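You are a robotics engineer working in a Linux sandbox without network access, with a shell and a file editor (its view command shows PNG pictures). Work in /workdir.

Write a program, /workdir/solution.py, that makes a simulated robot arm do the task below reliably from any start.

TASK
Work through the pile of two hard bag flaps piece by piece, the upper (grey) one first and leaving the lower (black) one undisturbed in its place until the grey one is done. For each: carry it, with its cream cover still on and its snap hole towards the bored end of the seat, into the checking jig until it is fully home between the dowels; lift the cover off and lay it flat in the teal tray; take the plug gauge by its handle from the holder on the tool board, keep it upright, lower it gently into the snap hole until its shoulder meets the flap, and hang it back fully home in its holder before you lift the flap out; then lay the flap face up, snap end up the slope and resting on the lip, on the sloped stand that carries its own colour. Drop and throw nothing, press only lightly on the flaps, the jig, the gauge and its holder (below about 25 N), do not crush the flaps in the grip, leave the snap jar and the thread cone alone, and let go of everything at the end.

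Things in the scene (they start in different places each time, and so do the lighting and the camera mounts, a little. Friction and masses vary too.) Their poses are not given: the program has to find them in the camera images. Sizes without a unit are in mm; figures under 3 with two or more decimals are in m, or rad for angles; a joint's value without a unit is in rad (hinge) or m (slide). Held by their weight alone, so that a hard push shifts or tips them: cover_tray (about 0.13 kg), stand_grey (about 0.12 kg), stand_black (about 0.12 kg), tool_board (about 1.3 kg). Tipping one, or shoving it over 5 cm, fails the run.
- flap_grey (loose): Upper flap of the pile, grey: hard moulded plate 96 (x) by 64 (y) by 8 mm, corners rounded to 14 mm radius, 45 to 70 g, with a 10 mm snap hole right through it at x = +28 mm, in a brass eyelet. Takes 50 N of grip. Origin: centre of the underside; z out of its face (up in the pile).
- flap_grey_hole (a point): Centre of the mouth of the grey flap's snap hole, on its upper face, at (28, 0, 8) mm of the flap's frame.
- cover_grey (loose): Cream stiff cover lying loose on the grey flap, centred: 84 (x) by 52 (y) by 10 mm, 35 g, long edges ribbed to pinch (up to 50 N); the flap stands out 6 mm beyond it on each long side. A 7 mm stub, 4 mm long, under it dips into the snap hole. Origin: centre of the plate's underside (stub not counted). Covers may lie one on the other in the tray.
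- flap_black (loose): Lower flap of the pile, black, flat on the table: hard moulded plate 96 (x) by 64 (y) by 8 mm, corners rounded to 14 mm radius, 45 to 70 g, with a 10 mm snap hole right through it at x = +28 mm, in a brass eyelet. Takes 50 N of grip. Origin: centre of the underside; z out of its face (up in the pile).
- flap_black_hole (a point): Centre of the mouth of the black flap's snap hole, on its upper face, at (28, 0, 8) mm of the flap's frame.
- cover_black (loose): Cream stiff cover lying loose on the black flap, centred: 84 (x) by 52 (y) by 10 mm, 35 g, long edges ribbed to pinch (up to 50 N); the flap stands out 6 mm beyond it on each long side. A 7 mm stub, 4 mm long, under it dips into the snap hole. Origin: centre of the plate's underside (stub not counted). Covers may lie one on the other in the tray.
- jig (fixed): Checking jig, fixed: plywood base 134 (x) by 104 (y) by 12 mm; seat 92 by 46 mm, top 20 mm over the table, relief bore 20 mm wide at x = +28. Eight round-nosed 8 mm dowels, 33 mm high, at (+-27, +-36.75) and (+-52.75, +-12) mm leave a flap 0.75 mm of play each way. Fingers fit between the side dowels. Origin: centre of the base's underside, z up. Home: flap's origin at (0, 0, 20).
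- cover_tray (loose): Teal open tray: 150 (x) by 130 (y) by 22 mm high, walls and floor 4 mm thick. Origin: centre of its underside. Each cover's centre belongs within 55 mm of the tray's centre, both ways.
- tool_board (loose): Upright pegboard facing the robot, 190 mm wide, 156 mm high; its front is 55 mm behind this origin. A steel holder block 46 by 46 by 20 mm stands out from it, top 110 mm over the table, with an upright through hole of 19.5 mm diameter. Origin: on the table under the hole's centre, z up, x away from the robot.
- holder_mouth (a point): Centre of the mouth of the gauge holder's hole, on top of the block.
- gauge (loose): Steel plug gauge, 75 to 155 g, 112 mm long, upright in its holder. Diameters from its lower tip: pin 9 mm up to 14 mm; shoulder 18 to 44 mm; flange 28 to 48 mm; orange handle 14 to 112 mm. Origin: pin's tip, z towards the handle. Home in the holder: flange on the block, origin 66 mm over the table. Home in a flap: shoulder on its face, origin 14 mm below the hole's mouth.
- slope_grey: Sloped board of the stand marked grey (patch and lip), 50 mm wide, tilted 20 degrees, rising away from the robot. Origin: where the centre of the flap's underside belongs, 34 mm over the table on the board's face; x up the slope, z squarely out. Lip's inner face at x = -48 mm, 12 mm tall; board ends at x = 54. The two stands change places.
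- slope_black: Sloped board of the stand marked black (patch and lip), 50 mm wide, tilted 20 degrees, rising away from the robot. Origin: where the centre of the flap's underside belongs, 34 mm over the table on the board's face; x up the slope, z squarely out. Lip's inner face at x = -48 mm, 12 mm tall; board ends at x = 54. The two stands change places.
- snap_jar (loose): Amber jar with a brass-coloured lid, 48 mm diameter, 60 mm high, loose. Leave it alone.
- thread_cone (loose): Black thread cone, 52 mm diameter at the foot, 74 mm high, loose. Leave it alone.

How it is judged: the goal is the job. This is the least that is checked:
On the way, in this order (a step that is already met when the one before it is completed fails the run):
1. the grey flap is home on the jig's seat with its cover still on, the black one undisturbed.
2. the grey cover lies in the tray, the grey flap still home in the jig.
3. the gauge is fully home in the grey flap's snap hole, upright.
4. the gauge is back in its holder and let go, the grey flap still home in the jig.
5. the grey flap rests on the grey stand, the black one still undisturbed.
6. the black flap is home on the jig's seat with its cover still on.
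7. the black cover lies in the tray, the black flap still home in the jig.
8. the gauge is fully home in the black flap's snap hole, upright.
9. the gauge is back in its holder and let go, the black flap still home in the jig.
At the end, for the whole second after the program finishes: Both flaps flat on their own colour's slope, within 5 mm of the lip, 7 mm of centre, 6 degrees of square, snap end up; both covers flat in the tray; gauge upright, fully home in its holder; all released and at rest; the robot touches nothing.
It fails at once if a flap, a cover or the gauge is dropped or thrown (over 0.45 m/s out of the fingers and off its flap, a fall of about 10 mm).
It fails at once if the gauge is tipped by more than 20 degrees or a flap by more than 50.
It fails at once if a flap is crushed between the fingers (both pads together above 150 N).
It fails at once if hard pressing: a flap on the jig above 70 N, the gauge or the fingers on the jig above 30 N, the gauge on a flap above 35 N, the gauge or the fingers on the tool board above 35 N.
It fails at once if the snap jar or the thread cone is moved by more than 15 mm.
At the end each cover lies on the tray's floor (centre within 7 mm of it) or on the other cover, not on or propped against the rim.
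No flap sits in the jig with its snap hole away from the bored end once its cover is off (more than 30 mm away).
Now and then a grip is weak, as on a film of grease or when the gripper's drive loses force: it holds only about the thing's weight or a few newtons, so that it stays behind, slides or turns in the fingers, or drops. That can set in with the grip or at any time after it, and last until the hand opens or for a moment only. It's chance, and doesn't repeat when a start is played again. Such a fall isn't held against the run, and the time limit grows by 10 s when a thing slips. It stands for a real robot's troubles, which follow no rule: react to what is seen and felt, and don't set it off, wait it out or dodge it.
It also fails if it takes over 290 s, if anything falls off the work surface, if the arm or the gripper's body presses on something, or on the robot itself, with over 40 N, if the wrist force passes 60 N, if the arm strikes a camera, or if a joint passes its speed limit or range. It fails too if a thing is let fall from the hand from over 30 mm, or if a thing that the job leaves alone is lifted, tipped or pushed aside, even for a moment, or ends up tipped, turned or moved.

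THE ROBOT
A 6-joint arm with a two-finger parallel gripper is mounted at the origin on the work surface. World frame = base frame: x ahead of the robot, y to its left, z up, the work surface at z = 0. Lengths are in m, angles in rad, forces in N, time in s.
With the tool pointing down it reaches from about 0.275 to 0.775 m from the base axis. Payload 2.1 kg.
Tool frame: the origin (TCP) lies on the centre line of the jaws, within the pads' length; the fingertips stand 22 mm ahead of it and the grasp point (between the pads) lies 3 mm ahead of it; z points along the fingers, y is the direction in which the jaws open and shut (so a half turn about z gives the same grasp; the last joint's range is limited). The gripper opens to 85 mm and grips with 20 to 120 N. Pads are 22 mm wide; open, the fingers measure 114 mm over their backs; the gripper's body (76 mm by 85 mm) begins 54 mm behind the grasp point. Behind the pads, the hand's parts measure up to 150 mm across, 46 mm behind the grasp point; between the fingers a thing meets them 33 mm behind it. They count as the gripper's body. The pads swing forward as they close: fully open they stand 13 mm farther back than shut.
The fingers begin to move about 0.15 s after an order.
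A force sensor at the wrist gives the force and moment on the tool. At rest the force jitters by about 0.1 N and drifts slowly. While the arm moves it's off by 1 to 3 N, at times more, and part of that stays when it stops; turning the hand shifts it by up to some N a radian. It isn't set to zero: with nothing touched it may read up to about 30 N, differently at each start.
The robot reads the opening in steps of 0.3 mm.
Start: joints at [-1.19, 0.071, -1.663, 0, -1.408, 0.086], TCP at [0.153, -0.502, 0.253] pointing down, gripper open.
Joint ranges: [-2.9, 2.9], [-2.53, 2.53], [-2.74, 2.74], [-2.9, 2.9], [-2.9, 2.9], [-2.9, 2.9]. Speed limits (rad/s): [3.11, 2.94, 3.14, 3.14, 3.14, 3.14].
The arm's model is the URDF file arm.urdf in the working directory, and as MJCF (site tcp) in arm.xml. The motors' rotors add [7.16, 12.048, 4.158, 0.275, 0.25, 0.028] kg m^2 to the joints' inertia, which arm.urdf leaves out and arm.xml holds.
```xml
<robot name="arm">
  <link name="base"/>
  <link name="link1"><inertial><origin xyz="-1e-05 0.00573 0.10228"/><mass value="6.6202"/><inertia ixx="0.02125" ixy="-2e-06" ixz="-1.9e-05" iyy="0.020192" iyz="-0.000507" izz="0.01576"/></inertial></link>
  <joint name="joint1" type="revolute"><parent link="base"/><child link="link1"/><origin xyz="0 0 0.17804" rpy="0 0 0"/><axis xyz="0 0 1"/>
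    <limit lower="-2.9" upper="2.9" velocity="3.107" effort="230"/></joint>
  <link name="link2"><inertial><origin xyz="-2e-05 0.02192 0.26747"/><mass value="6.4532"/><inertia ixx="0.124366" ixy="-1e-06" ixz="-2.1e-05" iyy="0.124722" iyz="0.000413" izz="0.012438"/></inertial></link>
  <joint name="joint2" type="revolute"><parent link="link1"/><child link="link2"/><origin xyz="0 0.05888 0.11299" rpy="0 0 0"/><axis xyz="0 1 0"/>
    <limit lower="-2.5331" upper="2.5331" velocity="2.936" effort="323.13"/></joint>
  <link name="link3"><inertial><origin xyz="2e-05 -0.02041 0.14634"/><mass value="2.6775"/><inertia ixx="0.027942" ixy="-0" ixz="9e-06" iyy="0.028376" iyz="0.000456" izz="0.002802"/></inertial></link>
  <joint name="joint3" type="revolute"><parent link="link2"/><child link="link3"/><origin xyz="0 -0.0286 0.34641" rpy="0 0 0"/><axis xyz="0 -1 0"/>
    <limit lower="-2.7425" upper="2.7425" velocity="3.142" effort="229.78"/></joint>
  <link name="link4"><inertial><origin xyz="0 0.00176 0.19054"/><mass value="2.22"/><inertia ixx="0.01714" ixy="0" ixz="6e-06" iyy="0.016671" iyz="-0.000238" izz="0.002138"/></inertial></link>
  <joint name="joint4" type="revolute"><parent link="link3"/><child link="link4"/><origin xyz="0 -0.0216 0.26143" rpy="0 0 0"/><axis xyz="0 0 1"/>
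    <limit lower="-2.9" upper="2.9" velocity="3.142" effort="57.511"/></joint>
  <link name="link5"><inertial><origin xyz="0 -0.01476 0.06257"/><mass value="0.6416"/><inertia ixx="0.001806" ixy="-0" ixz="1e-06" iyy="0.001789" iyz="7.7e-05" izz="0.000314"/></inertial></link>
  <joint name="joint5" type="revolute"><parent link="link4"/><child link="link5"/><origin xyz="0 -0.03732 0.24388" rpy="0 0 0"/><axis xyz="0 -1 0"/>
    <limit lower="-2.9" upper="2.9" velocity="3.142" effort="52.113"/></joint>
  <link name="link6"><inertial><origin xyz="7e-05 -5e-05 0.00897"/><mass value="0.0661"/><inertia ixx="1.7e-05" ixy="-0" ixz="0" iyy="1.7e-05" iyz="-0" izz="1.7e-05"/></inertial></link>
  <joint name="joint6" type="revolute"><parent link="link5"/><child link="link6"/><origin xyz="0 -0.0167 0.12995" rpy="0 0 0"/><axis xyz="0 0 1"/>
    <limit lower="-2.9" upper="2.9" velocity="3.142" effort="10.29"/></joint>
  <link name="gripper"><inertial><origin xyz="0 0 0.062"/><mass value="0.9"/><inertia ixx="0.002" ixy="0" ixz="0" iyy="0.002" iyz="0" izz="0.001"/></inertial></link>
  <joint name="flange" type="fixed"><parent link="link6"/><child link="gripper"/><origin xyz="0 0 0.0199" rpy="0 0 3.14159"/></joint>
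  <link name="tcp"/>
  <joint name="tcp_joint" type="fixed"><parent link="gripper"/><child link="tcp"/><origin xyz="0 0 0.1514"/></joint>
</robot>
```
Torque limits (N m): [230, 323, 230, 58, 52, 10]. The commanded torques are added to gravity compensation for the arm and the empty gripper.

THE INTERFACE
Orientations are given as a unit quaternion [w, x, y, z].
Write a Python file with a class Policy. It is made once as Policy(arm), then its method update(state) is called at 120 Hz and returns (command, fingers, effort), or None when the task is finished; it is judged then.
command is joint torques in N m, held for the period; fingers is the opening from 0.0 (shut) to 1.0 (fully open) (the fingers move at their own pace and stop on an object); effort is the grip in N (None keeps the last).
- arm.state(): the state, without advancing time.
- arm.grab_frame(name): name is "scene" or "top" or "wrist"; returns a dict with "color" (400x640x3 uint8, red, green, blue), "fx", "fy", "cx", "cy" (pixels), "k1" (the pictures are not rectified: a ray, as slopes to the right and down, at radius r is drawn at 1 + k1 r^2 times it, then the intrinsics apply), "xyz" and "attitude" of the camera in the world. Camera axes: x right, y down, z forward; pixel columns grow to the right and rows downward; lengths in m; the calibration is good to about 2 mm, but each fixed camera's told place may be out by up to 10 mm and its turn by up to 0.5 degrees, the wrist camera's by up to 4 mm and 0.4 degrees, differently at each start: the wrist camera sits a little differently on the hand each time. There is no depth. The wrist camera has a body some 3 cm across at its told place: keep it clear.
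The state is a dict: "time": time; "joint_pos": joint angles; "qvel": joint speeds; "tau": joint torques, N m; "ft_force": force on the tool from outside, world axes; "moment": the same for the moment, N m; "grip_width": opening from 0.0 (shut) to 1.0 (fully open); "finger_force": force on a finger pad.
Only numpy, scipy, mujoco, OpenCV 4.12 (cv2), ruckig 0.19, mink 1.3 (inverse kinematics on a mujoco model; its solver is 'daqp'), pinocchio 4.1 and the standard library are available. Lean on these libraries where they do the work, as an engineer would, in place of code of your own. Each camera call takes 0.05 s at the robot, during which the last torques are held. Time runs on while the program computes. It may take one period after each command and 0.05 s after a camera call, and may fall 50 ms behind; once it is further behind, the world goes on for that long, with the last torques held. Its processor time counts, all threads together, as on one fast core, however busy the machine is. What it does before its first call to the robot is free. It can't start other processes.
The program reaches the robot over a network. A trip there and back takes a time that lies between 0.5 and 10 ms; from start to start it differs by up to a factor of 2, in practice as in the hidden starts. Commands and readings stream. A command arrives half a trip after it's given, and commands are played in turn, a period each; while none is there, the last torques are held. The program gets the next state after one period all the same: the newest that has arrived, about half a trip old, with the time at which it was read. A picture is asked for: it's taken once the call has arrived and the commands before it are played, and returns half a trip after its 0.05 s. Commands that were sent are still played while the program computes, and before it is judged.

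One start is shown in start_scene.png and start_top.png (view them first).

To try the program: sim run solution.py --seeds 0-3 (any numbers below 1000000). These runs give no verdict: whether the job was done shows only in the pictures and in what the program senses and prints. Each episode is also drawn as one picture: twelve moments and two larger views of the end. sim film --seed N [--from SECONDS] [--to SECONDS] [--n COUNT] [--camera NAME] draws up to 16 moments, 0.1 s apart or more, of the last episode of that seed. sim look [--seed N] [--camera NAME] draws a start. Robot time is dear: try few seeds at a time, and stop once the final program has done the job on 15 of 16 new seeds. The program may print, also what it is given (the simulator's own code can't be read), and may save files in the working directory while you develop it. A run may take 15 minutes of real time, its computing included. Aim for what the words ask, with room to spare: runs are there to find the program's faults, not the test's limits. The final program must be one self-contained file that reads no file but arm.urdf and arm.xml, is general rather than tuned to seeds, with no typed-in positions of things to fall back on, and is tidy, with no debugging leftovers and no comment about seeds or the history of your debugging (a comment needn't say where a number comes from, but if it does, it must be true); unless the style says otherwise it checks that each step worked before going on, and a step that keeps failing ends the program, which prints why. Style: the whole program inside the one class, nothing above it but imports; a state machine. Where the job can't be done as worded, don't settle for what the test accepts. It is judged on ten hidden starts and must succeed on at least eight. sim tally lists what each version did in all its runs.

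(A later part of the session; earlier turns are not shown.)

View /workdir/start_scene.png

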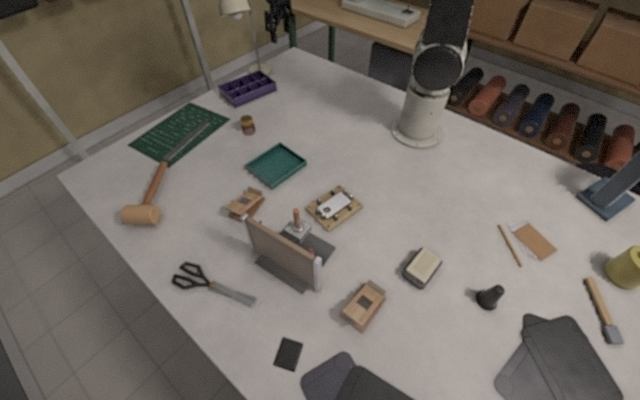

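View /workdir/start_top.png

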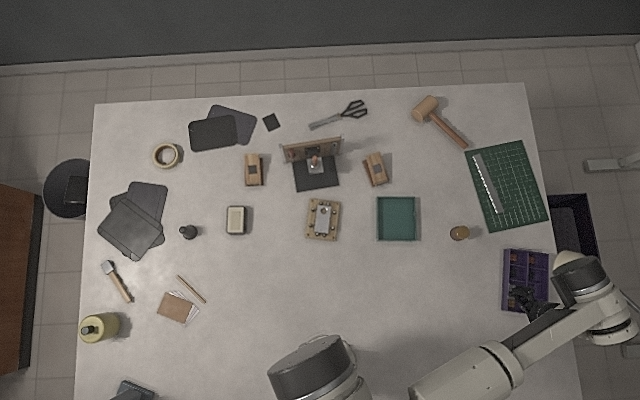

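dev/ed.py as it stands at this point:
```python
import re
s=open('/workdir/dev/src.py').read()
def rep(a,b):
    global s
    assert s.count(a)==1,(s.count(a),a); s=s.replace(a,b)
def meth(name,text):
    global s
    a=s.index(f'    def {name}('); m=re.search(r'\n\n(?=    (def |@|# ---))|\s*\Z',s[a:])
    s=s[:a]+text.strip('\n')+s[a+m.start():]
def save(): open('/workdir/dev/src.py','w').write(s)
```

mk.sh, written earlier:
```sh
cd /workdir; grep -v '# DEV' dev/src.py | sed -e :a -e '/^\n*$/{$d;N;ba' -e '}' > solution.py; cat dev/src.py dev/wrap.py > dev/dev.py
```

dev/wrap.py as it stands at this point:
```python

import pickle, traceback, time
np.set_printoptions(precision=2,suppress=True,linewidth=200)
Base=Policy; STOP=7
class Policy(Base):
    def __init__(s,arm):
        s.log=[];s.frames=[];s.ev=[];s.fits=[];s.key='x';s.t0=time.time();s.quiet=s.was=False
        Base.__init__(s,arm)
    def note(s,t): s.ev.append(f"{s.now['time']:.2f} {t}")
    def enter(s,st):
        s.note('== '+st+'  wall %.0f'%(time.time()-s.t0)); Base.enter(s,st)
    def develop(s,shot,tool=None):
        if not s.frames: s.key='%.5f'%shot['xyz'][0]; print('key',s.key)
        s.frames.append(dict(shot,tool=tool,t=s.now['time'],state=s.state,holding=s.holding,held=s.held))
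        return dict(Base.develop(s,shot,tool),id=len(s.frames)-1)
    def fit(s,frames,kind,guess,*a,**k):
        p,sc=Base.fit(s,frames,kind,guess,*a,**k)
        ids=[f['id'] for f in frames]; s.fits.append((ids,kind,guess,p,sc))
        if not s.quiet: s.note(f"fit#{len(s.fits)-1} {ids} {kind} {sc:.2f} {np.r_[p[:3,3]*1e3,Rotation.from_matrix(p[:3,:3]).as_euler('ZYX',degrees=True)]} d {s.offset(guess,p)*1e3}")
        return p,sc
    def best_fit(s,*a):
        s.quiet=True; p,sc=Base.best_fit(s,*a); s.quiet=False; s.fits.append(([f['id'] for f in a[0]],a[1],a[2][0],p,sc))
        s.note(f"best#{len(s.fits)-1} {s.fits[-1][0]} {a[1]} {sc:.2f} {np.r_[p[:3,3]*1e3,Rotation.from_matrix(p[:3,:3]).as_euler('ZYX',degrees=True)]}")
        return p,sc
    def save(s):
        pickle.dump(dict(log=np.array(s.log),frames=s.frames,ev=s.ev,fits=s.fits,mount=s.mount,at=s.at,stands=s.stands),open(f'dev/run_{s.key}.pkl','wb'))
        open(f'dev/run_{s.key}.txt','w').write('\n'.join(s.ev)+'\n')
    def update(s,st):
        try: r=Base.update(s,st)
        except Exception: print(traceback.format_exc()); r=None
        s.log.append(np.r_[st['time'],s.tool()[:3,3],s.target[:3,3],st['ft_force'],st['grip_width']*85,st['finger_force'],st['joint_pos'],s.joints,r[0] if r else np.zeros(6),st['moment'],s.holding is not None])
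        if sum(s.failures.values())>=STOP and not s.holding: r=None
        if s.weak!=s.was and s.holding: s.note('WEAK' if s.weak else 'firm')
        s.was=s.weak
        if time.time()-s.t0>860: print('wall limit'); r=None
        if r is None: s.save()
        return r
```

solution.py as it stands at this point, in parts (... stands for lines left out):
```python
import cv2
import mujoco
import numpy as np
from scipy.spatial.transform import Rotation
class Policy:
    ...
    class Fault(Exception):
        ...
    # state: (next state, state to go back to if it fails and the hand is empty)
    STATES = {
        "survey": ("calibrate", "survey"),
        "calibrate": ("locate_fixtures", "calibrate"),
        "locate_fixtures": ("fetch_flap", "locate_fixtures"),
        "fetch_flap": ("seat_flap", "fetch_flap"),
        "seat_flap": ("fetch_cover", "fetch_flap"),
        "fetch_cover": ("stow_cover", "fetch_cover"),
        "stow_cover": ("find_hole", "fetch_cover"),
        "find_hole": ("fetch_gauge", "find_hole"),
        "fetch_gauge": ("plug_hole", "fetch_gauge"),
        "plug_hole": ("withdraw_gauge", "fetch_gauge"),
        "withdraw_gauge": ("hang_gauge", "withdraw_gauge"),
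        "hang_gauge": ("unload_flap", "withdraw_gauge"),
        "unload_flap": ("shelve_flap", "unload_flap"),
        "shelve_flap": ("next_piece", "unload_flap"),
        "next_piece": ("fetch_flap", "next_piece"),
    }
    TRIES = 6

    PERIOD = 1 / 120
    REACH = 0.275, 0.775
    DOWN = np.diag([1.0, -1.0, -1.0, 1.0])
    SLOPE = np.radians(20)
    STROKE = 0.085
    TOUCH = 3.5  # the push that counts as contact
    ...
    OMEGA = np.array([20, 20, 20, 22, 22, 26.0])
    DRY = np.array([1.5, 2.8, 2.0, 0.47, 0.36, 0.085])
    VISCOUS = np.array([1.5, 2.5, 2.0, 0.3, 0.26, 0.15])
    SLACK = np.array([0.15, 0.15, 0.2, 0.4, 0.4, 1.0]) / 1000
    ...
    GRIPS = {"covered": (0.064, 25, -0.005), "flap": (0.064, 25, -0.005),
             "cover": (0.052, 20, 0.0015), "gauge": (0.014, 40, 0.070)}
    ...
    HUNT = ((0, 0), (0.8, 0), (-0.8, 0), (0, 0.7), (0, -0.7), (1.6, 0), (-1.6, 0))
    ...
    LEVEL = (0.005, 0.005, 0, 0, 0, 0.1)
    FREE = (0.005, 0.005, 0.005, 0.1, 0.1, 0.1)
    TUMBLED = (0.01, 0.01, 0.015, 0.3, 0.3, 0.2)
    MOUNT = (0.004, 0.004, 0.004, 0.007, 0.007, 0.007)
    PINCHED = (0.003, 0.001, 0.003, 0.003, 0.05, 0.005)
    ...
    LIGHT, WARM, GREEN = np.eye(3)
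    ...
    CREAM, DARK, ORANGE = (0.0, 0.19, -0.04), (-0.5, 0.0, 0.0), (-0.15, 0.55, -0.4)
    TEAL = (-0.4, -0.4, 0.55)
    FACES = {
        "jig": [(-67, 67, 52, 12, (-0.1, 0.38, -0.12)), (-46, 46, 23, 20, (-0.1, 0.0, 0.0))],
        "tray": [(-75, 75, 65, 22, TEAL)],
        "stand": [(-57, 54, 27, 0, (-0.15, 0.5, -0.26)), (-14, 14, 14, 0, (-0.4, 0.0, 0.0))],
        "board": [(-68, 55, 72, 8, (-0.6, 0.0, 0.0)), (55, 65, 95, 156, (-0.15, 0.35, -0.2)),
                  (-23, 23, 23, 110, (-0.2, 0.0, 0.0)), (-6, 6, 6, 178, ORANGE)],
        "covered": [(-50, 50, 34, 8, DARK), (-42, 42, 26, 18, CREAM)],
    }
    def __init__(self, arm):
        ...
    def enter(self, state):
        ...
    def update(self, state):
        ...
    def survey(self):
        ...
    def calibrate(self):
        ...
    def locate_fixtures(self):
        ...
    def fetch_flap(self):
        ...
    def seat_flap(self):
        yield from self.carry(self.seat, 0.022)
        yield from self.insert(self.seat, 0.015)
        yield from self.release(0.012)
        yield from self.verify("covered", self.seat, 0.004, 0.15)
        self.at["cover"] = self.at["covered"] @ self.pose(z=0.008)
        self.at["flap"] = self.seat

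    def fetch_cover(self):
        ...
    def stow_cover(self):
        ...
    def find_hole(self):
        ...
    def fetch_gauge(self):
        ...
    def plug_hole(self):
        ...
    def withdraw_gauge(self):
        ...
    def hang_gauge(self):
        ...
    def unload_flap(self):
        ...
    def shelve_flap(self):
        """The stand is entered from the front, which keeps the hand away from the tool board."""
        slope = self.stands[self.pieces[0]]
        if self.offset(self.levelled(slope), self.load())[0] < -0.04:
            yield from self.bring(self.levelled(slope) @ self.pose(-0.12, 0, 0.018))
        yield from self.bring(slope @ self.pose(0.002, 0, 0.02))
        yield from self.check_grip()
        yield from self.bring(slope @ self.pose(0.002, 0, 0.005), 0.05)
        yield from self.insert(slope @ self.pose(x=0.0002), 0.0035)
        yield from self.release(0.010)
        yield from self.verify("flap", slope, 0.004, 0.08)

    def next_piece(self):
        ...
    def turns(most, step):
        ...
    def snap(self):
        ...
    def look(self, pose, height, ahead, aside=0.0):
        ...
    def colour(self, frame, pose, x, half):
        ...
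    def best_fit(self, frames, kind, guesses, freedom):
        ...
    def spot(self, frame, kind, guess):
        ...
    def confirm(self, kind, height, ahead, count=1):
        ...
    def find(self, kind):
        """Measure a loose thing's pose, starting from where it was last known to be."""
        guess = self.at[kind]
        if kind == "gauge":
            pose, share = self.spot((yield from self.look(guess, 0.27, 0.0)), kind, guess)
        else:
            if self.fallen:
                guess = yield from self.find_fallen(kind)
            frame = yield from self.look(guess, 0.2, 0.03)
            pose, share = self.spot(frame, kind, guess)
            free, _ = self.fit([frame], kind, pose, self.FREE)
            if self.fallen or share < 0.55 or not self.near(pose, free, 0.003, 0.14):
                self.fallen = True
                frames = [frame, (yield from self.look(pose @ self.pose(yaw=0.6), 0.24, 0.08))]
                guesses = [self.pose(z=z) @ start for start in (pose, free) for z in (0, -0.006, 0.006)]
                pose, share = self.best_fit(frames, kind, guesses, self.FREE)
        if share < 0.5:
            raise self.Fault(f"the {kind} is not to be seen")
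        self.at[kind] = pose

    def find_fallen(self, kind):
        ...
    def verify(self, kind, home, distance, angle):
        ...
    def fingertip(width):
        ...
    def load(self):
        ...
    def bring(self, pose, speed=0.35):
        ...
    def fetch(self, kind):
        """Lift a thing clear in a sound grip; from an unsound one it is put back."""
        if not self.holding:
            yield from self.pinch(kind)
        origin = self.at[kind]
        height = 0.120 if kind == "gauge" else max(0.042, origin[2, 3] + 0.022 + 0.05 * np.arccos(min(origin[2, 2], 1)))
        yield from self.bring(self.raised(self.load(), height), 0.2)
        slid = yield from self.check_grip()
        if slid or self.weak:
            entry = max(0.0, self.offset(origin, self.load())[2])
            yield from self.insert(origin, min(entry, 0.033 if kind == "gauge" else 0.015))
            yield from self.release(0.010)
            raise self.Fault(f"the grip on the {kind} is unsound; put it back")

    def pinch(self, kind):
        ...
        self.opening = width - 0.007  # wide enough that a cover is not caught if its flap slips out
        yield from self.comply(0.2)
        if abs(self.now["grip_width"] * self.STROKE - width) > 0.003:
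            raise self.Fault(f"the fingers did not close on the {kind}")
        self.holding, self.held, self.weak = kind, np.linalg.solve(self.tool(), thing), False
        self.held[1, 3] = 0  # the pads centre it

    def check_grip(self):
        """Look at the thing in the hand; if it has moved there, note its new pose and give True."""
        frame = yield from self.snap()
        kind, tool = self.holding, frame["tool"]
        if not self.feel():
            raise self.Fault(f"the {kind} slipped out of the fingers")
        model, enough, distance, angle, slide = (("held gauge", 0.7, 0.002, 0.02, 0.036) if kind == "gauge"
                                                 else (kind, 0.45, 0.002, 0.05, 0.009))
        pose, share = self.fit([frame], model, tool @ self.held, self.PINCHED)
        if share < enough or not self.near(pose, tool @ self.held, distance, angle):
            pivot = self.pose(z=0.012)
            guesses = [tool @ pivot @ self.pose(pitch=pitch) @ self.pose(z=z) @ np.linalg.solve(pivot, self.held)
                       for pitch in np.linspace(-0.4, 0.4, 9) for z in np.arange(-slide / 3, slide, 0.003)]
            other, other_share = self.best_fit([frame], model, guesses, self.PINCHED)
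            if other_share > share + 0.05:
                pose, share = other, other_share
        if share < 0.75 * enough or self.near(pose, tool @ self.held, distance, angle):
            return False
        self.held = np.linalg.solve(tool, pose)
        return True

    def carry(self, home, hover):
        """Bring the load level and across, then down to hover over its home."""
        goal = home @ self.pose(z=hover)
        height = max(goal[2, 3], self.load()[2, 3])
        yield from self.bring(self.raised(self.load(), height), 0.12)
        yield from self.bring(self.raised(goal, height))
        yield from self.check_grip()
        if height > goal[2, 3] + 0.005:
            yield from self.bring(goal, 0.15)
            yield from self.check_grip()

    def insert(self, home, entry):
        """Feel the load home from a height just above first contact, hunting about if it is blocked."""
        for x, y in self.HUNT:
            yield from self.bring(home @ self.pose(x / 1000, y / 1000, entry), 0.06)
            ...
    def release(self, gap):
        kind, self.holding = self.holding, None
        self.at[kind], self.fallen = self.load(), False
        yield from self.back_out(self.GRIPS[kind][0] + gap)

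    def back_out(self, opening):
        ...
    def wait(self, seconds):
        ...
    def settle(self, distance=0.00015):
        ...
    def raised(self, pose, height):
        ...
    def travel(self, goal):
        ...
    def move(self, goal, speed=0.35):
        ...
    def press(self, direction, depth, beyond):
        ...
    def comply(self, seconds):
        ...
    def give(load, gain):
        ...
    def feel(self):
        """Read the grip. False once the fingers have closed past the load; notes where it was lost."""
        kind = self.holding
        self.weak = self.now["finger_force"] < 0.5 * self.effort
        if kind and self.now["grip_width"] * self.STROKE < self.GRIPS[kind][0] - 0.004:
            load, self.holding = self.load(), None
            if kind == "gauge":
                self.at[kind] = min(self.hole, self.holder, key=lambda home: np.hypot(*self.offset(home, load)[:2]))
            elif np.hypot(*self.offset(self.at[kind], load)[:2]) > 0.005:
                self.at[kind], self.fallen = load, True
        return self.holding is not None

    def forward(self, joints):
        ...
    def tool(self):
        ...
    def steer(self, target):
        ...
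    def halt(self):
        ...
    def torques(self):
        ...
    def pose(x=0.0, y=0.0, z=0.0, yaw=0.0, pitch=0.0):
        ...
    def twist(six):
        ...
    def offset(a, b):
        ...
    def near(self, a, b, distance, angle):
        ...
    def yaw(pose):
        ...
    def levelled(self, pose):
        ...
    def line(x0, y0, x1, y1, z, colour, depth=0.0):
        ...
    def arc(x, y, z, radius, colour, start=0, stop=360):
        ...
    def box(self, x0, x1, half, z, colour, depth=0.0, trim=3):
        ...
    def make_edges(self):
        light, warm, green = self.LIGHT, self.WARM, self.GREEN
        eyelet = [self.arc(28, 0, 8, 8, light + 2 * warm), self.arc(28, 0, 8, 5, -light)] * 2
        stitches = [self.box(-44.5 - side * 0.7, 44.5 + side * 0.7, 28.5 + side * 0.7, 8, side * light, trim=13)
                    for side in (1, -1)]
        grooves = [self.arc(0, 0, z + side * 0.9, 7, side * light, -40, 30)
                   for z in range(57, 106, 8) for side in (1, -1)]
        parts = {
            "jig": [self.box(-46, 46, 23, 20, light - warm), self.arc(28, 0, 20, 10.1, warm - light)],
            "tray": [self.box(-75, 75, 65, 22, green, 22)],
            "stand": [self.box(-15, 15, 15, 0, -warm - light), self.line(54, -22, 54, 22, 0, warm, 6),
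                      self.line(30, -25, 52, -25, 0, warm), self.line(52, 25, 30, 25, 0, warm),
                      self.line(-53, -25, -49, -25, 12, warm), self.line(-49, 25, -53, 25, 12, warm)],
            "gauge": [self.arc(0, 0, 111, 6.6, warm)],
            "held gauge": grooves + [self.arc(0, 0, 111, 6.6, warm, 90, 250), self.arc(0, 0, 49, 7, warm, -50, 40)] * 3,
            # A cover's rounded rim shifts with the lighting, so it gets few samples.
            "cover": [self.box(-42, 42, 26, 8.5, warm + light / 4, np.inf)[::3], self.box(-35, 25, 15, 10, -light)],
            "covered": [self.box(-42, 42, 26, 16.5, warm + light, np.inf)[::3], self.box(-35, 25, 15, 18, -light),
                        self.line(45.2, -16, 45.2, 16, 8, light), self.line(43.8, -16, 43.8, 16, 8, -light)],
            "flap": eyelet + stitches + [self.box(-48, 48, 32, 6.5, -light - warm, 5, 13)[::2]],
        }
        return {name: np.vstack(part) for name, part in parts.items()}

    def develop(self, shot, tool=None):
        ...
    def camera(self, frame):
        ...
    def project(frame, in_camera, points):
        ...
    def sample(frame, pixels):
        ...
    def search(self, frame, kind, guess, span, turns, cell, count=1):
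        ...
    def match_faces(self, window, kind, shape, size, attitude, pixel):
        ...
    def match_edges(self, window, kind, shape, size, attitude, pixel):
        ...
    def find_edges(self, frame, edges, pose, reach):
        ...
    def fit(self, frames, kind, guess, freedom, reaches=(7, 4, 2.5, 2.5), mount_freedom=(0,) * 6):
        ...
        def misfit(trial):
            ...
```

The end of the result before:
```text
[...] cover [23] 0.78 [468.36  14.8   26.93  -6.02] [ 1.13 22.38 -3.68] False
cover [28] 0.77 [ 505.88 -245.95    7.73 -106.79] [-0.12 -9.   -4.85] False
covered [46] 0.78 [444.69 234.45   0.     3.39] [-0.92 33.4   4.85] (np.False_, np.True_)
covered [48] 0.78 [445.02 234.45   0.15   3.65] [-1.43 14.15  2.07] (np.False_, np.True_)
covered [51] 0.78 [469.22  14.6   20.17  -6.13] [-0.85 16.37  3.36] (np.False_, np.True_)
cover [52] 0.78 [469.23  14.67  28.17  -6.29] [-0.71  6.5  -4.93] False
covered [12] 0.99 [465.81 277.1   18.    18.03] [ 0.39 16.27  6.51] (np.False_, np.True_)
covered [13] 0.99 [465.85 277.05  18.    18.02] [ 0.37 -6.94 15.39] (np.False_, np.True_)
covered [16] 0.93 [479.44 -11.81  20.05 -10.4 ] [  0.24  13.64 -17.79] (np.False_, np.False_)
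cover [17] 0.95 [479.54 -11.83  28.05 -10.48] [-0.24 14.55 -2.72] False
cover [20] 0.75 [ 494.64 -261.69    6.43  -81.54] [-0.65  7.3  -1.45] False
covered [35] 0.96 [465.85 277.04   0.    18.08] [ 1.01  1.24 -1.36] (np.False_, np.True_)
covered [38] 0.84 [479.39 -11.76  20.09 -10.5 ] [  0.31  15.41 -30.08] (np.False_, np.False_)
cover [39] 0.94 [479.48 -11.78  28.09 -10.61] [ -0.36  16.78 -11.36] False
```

```bash
cd /workdir/dev; python3 - <<'E'
import ed
from ed import *
meth('check_grip','''
    def check_grip(self):
        """Look at the thing in the hand; if it has moved there, note its new pose and give True."""
        frame = yield from self.snap()
        kind, tool = self.holding, frame["tool"]
        if not self.feel():
            raise self.Fault(f"the {kind} slipped out of the fingers")
        enough, distance, angle, slide = self.IN_HAND[kind]
        pose, share = self.fit_held(frame, [self.held])
        if share < enough or not self.near(pose, self.held, distance, angle):
            pivot = self.pose(z=0.012)
            guesses = [pivot @ self.pose(pitch=pitch) @ self.pose(z=z) @ np.linalg.solve(pivot, self.held)
                       for pitch in np.linspace(-0.36, 0.36, 7) for z in np.arange(-slide / 3, slide, 0.004)]
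            other, other_share = self.fit_held(frame, guesses)
            if other_share > share + 0.05:
                pose, share = other, other_share
        if share < 0.75 * enough or self.near(pose, self.held, distance, angle):
            return False
        self.held = pose
        self.note("MOVED IN HAND")  # DEV
        return True

    def fit_held(self, frame, guesses):
        """The load's pose in the tool frame, and its edge agreement."""
        tool = frame["tool"]
        pose, share = self.best_fit([frame], "held " + self.holding, tool @ np.array(guesses), self.PINCHED)
        if self.holding == "gauge":  # its ends tell which groove is which; the grooves alone are more exact
            pose, _ = self.fit([frame], "grooves", pose, self.PINCHED)
        self.note(f"   inhand {self.offset(tool @ self.held, pose) * 1e3}")  # DEV
        return np.linalg.solve(tool, pose), share
''')
rep('kind, tool = self.holding, frame["tool"]','kind = self.holding')
rep('''            "held gauge":''','''            "grooves": grooves,
            "held gauge":''')
rep('"gauge": (0.8, 0.0013','"gauge": (0.75, 0.0013')
rep("0.003, 0.14):","0.004, 0.14):"); rep("self.seat, 0.004, 0.15","self.seat, 0.005, 0.15")
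rep("        kind, self.holding = self.holding, None\n","        kind, self.holding, self.weak = self.holding, None, False\n")
save()
s=open('wrap.py').read()
s=s.replace("        s.note('== '","        s.tin=s.now['time']; s.note('== '")
s=s.replace("        s.log.append(","""        for j in INJ.get(s.key,[]):
            if r and s.pieces and (s.pieces[0],s.state)==tuple(j[:2]) and st['time']-s.tin>j[2] and len(j)==4: j.append(st['time']); s.note('INJECT')
            if r and len(j)==5 and st['time']-j[4]<j[3]: r=(r[0],r[1]+.0085/.085,r[2])
        s.log.append(""")
s=s.replace("Base=Policy;","INJ=eval(open('dev/inj.txt').read())\nBase=Policy;")
open('wrap.py','w').write(s)
E
cat > inj.txt <<'E'
{'0.27980':[['grey','seat_flap',.45,.25],['grey','stow_cover',.55,.25],['grey','shelve_flap',.6,.25]],
 '0.26084':[['grey','stow_cover',.3,.25],['grey','shelve_flap',1.45,.25],['black','seat_flap',.85,.25]]}
E
sh mk.sh; cd ..; time sim run dev/dev.py --seeds 6-9
```

```text
seed 6: ran (161.69 s, 3.49 s of it while the program computed)
  peaks (forces smoothed over 0.04 s; joint_speed as a share of its limit): {'wrist_N': 8.07, 'joint_speed': 0.63}
  printed:
    key 0.28329
    42.2 s, grey flap, fetch_gauge: the grip on the gauge was unsound, so it was put back
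    99.6 s, black flap, fetch_gauge: the grip on the gauge was unsound, so it was put back
    108.2 s, black flap, fetch_gauge: the grip on the gauge was unsound, so it was put back
    116.7 s, black flap, fetch_gauge: the grip on the gauge was unsound, so it was put back
    125.8 s, black flap, fetch_gauge: the grip on the gauge was unsound, so it was put back
    134.3 s, black flap, fetch_gauge: the grip on the gauge was unsound, so it was put back
    Done after 160 s.
seed 7: ran (118.02 s, 2.02 s of it while the program computed)
  peaks (forces smoothed over 0.04 s; joint_speed as a share of its limit): {'wrist_N': 12.75, 'joint_speed': 0.75}
  printed:
    key 0.24165
    108.3 s, black flap, unload_flap: the grip on the flap was unsound, so it was put back
    Done after 117 s.
seed 8: ran (57.65 s, 2.36 s of it while the program computed)
  peaks (forces smoothed over 0.04 s; joint_speed as a share of its limit): {'wrist_N': 28.27, 'joint_speed': 0.71}
  printed:
    key 0.27980
    20.4 s, grey flap, seat_flap: the covered flap slipped out of the fingers
    27.3 s, grey flap, fetch_flap: the fingers did not close on the covered flap
    31.5 s, grey flap, fetch_flap: the pose is out of the arm's reach
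    36.7 s, grey flap, fetch_flap: the pose is out of the arm's reach
    42.3 s, grey flap, fetch_flap: the pose is out of the arm's reach
    48.2 s, grey flap, fetch_flap: the pose is out of the arm's reach
    56.3 s, grey flap, fetch_flap: the fingers did not close on the covered flap
    Giving up: fetch_flap failed 6 times.
seed 9: ran (66.75 s, 2.44 s of it while the program computed)
  peaks (forces smoothed over 0.04 s; joint_speed as a share of its limit): {'wrist_N': 7.88, 'joint_speed': 0.63}
  printed:
    key 0.26084
    28.4 s, grey flap, fetch_cover: the grip on the cover was unsound, so it was put back
    32.4 s, grey flap, stow_cover: the cover slipped out of the fingers
    45.0 s, grey flap, fetch_cover: the grip on the cover was unsound, so it was put back
    48.5 s, grey flap, fetch_cover: the pose is out of the arm's reach
    54.1 s, grey flap, fetch_cover: the pose is out of the arm's reach
    59.8 s, grey flap, fetch_cover: the pose is out of the arm's reach
    65.4 s, grey flap, fetch_cover: the pose is out of the arm's reach
    Giving up: fetch_cover failed 6 times.
seed 6 drawn, picture: /workdir/pics/film_39_6.png
seed 7 drawn, picture: /workdir/pics/film_39_7.png
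seed 8 drawn, picture: /workdir/pics/film_39_8.png
seed 9 drawn, picture: /workdir/pics/film_39_9.png
4 run

real	10m29.362s
user	0m0.063s
sys	0m0.027s
```

View /workdir/pics/film_39_7.png

```bash
cd /workdir/dev; awk '$1>36&&$1<43||$1>94&&$1<118' run_0.28329.txt | cut -c1-140; echo; awk '$1>19&&$1<37' run_0.27980.txt | cut -c1-100 | grep -v "fit#.* 0\.[0-3]. \["; echo; awk '$1>31&&$1<55' run_0.26084.txt | cut -c1-100| grep -v "fit#.* 0\.[0-3]. \["
```

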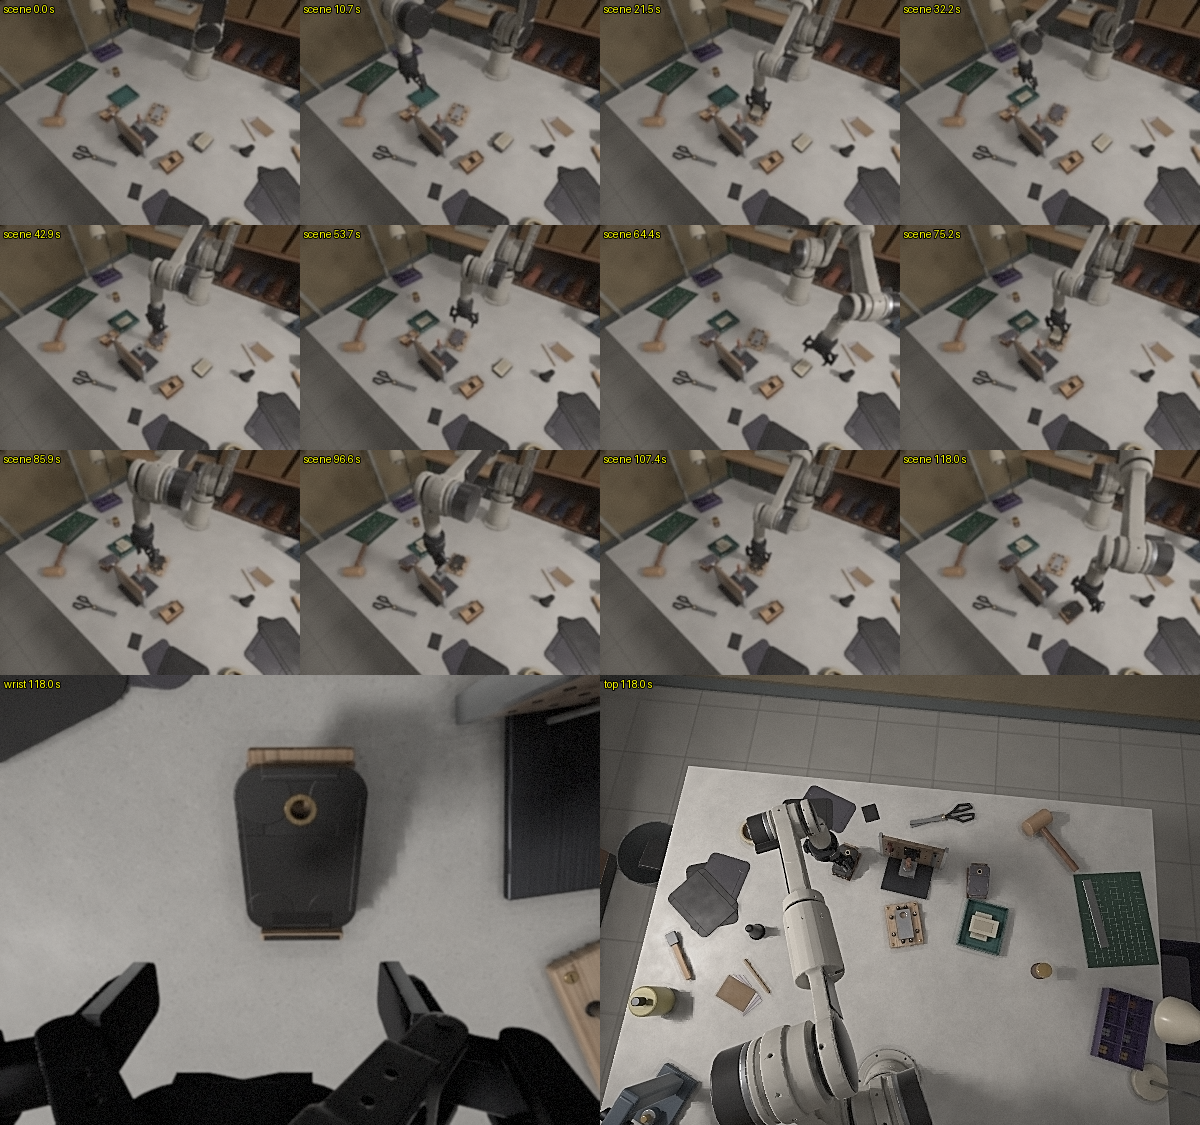

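```text
37.48 best#53 [23] held gauge 0.93 [639.6   20.89 121.13   3.01   0.51  -0.03]
37.48 fit#54 [23] grooves 0.95 [639.4   20.83 121.26   3.01   0.67  -0.03] d [-0.2  -0.05  0.13  0.05  2.75  0.  ]
37.48    inhand [-0.16  0.08  1.29 -0.52 11.66  0.01]
37.48 best#139 [23] held gauge 0.93 [639.6   20.89 121.13   3.01   0.51  -0.03]
37.48 fit#140 [23] grooves 0.95 [639.4   20.83 121.26   3.01   0.67  -0.03] d [-0.2  -0.05  0.13  0.05  2.75  0.  ]
37.48    inhand [-0.16  0.08  1.29 -0.52 11.66  0.01]
37.48 MOVED IN HAND
41.05 press left 1.22 push 3.5
41.21 best#142 [24] held gauge 0.90 [639.47  20.67  67.41   3.     0.08  -0.01]
41.21 fit#143 [24] grooves 0.91 [639.26  20.55  67.44   3.     0.22  -0.01] d [-0.22 -0.11  0.03  0.16  2.45 -0.  ]
41.21    inhand [-0.35 -0.14  0.05 -0.17  3.95 -0.  ]
42.24 == fetch_gauge  wall 148
95.05 best#217 [49] held gauge 0.83 [639.58  20.98 121.48   3.     0.59  -0.04]
95.05 fit#218 [49] grooves 0.84 [639.51  20.96 121.77   3.     0.74  -0.05] d [-0.07 -0.01  0.3  -0.23  2.58  0.01]
95.05    inhand [ 0.02  0.14  1.82 -0.88 12.9   0.02]
95.05 best#303 [49] held gauge 0.86 [639.41  20.89 121.92   3.     0.83  -0.02]
95.05 fit#304 [49] grooves 0.84 [639.56  20.94 122.24   3.     0.86  -0.04] d [ 0.15  0.04  0.33 -0.27  0.48  0.01]
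95.05    inhand [ 0.08  0.11  2.29 -0.7  15.    0.1 ]
95.05 MOVED IN HAND
98.39 press left 1.75 push 3.9
98.55 best#306 [50] held gauge 0.88 [639.32  20.62  67.4    2.97  -0.04  -0.03]
98.55 fit#307 [50] grooves 0.90 [639.12  20.56  67.44   2.97   0.09  -0.04] d [-0.2  -0.05  0.04 -0.1   2.27  0.  ]
98.55    inhand [-0.44 -0.09 -0.48 -0.46  1.62  0.  ]
99.58 == fetch_gauge  wall 365
100.53 best#310 [51] gauge 1.00 [638.93  20.62  66.     2.99   0.     0.  ]
103.71 best#312 [52] held gauge 0.82 [639.13  20.85 121.93   2.99   0.7   -0.02]
103.71 fit#313 [52] grooves 0.85 [639.02  20.74 122.32   2.99   0.9   -0.02] d [-0.12 -0.1   0.38 -0.03  3.37  0.  ]
103.71    inhand [ 0.09 -0.    2.36 -0.47 15.71  0.01]
103.71 best#398 [52] held gauge 0.82 [639.13  20.85 121.93   2.99   0.7   -0.02]
103.71 fit#399 [52] grooves 0.85 [639.02  20.74 122.32   2.99   0.9   -0.02] d [-0.12 -0.1   0.38 -0.03  3.37  0.  ]
103.71    inhand [ 0.09 -0.    2.36 -0.47 15.71  0.01]
103.71 MOVED IN HAND
107.02 press left 2.31 push 4.4
107.17 best#401 [53] held gauge 0.89 [639.22  20.75  67.54   3.    -0.3   -0.02]
107.17 fit#402 [53] grooves 0.95 [639.14  20.66  67.64   3.    -0.22  -0.02] d [-0.08 -0.08  0.1  -0.01  1.28  0.  ]
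107.17    inhand [-0.25 -0.02 -0.92 -0.48 -2.82 -0.  ]
108.20 == fetch_gauge  wall 402
109.13 best#405 [54] gauge 1.00 [638.93  20.71  66.     3.     0.     0.  ]
112.31 best#407 [55] held gauge 0.89 [639.17  20.77 122.02   3.     0.68  -0.03]
112.31 fit#408 [55] grooves 0.91 [639.04  20.7  122.27   3.     0.86  -0.04] d [-0.14 -0.06  0.25 -0.09  2.97  0.  ]
112.31    inhand [ 0.09 -0.05  2.3  -0.69 14.97  0.01]
112.31 best#493 [55] held gauge 0.89 [638.77  20.82 122.01   3.     0.94  -0.03]
112.31 fit#494 [55] grooves 0.92 [639.02  20.73 122.25   3.     0.86  -0.03] d [ 0.24 -0.11  0.24 -0.06 -1.35  0.  ]
112.31    inhand [ 0.07 -0.03  2.27 -0.59 15.06  0.08]
112.31 MOVED IN HAND
115.53 press left 2.30 push 3.9
115.68 best#496 [56] held gauge 0.89 [639.32  20.82  67.61   3.    -0.34  -0.02]
115.68 fit#497 [56] grooves 0.94 [639.34  20.7   67.53   3.    -0.39  -0.02] d [ 0.02 -0.12 -0.07  0.01 -0.87 -0.  ]
115.68    inhand [-0.03 -0.02 -0.96 -0.49 -5.8  -0.  ]
116.72 == fetch_gauge  wall 437
117.66 best#500 [57] gauge 1.00 [638.96  20.76  66.     3.     0.     0.  ]

19.39 best#24 [13] held covered flap 0.87 [456.49 279.36  42.5   11.38   0.74  -0.01]
19.39    inhand [ 0.26 -0.05  0.54 -0.   12.67 -0.22]
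19.39 == seat_flap  wall 73
19.85 INJECT
20.02 WEAK
20.43 == fetch_flap  wall 76
22.21 fit#25 [14] covered flap 0.64 [459.66 105.61  -2.31   0.77  -1.99  18.17] d [  0.42   3.28  -2
22.21 fit#26 [14] covered flap 0.44 [469.81  -2.06  10.92 173.42   1.5   -7.38] d [   0.18   -3.65  
22.21 fit#28 [14] covered flap 0.45 [443.65  -1.07   4.88 173.62   2.31  -5.33] d [  2.12  -2.26   4
22.21 fit#30 [14] covered flap 0.65 [459.73 105.6   -2.06   0.76  -2.21  18.2 ] d [ -5.51   3.42 -18
22.21 fit#31 [14] covered flap 0.44 [445.79   1.1   11.18 173.51   1.86  -7.6 ] d [   3.61   -0.12  
22.21 fit#37 [14] covered flap 0.52 [487.01  20.46  35.03  83.1   -0.93  -1.07] d [ -1.89   0.02   3
23.38 best#42 [15] covered flap 0.50 [459.85 105.67  -2.06   0.72  -2.21  18.2 ]
23.38 fit#43 [15] covered flap 0.56 [459.75 105.13  -3.54   0.82  -1.51  15.62] d [ -0.16  -0.98  -1
24.23 best#50 [15, 16] covered flap 0.52 [459.94 105.    -2.28   0.27   1.69  15.03]
26.63 press left 9.26 push 5.6
27.29 == fetch_flap  wall 98
29.10 fit#51 [17] covered flap 0.52 [ 457.2   104.39  -11.31 -179.14    4.13  -13.48] d [   2.73   -
29.10 fit#52 [17] covered flap 0.51 [454.04  30.19  26.08 172.45  -1.42 -12.88] d [  -2.29  -13.62  
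29.10 fit#53 [17] covered flap 0.40 [474.05  38.61   1.47 173.22   3.69  19.59] d [  1.54   2.63   1
29.10 fit#56 [17] covered flap 0.48 [ 461.16  106.08    2.22 -179.37    1.98  -19.1 ] d [  -1.22   -
29.10 fit#57 [17] covered flap 0.41 [474.67  38.42   5.63 173.36   4.46  22.78] d [  0.37   6.7  -10
29.10 fit#62 [17] covered flap 0.47 [487.65  25.78  40.58  82.81   2.79   0.35] d [ -1.24   0.16   8
31.53 == fetch_flap  wall 112
34.24 fit#66 [18] covered flap 0.50 [ 459.23  105.39   -4.82 -179.26    3.09  -16.95] d [   0.7    -
34.24 fit#67 [18] covered flap 0.49 [441.97  18.42  -7.42 173.37   1.53  -0.39] d [ 8.09 -0.33 -7.42
34.24 fit#71 [18] covered flap 0.42 [ 461.42  106.11    2.78 -179.29    1.69  -19.48] d [  -1.48   -
34.24 fit#72 [18] covered flap 0.41 [474.68  38.61   6.23 173.02   3.78  22.48] d [  0.39   6.5   -9
34.24 fit#77 [18] covered flap 0.46 [487.79  26.22  41.64  82.95   1.16  -0.22] d [ -0.79   0.07   9
36.73 == fetch_flap  wall 130

31.57 best#88 [20] held cover 0.45 [481.58  29.17  50.75  -5.13   0.68   0.02]
31.57    inhand [ 0.71 -0.18  0.76  0.37 11.46  3.2 ]
31.57 == stow_cover  wall 130
31.87 INJECT
32.03 WEAK
32.44 == fetch_cover  wall 134
34.20 fit#89 [21] cover 0.57 [476.96 -64.47   8.48  -1.76  -5.82   2.39] d [   2.34   -1.85    8.48 
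34.20 fit#94 [21] cover 0.57 [477.18 -64.65   9.46  -1.84  -6.25   2.18] d [  -1.51   -0.19   -6.54 
35.44 best#106 [22] cover 0.69 [476.58 -63.01   8.48  -1.23  -5.82   2.39]
35.44 fit#107 [22] cover 0.66 [475.05 -63.05   2.8   -1.27  -3.78   0.74] d [ -2.1   -0.3   -5.48 -2
36.33 best#114 [22, 23] cover 0.65 [475.84 -62.9    4.42  -1.26  -4.03   3.37]
39.39 press left -0.02 push -0.3
40.03 firm
40.69 best#116 [24] held cover 0.47 [473.9  -62.31  42.52  -0.78  -2.37   3.4 ]
40.69    inhand [-2.05  0.29 -3.92  0.5  29.08  5.59]
40.69 best#138 [24] held cover 0.53 [474.71 -61.99  41.36  -1.54  -5.19   3.44]
40.69    inhand [ -1.33   0.56  -5.15   0.45 -20.87  -4.69]
40.69 MOVED IN HAND
43.99 press left -3.05 push 0.2
44.14 best#140 [25] held cover 0.54 [476.45 -62.99   2.01  -1.34  -4.22   3.39]
44.14    inhand [ 0.44 -0.14  0.64  0.23 -3.55 -0.71]
44.99 == fetch_cover  wall 183
45.97 fit#141 [26] cover 0.63 [475.97 -63.69  -2.7  178.73  -0.94  -3.71] d [ -0.15   0.79  -2.7  -6
45.97 fit#146 [26] cover 0.63 [476.16 -63.55  -1.32 178.56  -1.12  -5.15] d [  3.66   0.73 -17.32 -8
45.97 fit#148 [26] cover 0.41 [522.6   31.52   8.02  84.53  -8.82  -1.13] d [   4.22    1.79   -7.98
45.97 fit#151 [26] cover 0.51 [503.2    0.37  23.15  -3.36  -0.69  37.03] d [ -0.93   3.2   -8.85 64
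45.97 fit#152 [26] cover 0.42 [469.4  -61.72  14.5  179.14   6.4  -17.55] d [   6.46   -1.03  -17.5 
45.97 fit#153 [26] cover 0.43 [519.93  18.6   42.83  84.68   1.95   0.65] d [-4.71  1.32 10.83 10.77
48.55 == fetch_cover  wall 197
51.51 fit#156 [27] cover 0.64 [476.11 -63.54  -1.9  178.77  -0.81  -4.96] d [ -0.29   0.64  -1.9  -8
51.51 fit#159 [27] cover 0.42 [455.61   6.65   1.22 173.04  -8.02 -10.56] d [  -1.5    -1.82    1.22
51.51 fit#161 [27] cover 0.50 [476.65 -63.18  -0.84 178.34  -7.77  -8.27] d [   3.18    0.36  -16.84
51.51 fit#164 [27] cover 0.41 [459.96   4.29  16.68 172.3    3.76  -7.02] d [  -1.9    -1.51    0.68
51.51 fit#167 [27] cover 0.42 [469.57 -61.6   16.37 179.3    7.44 -18.2 ] d [   6.29   -1.16  -15.63
51.51 fit#168 [27] cover 0.45 [520.14  19.75  39.47  84.92   0.58   0.72] d [-3.54  1.26  7.47 12.32
54.15 == fetch_cover  wall 219
```

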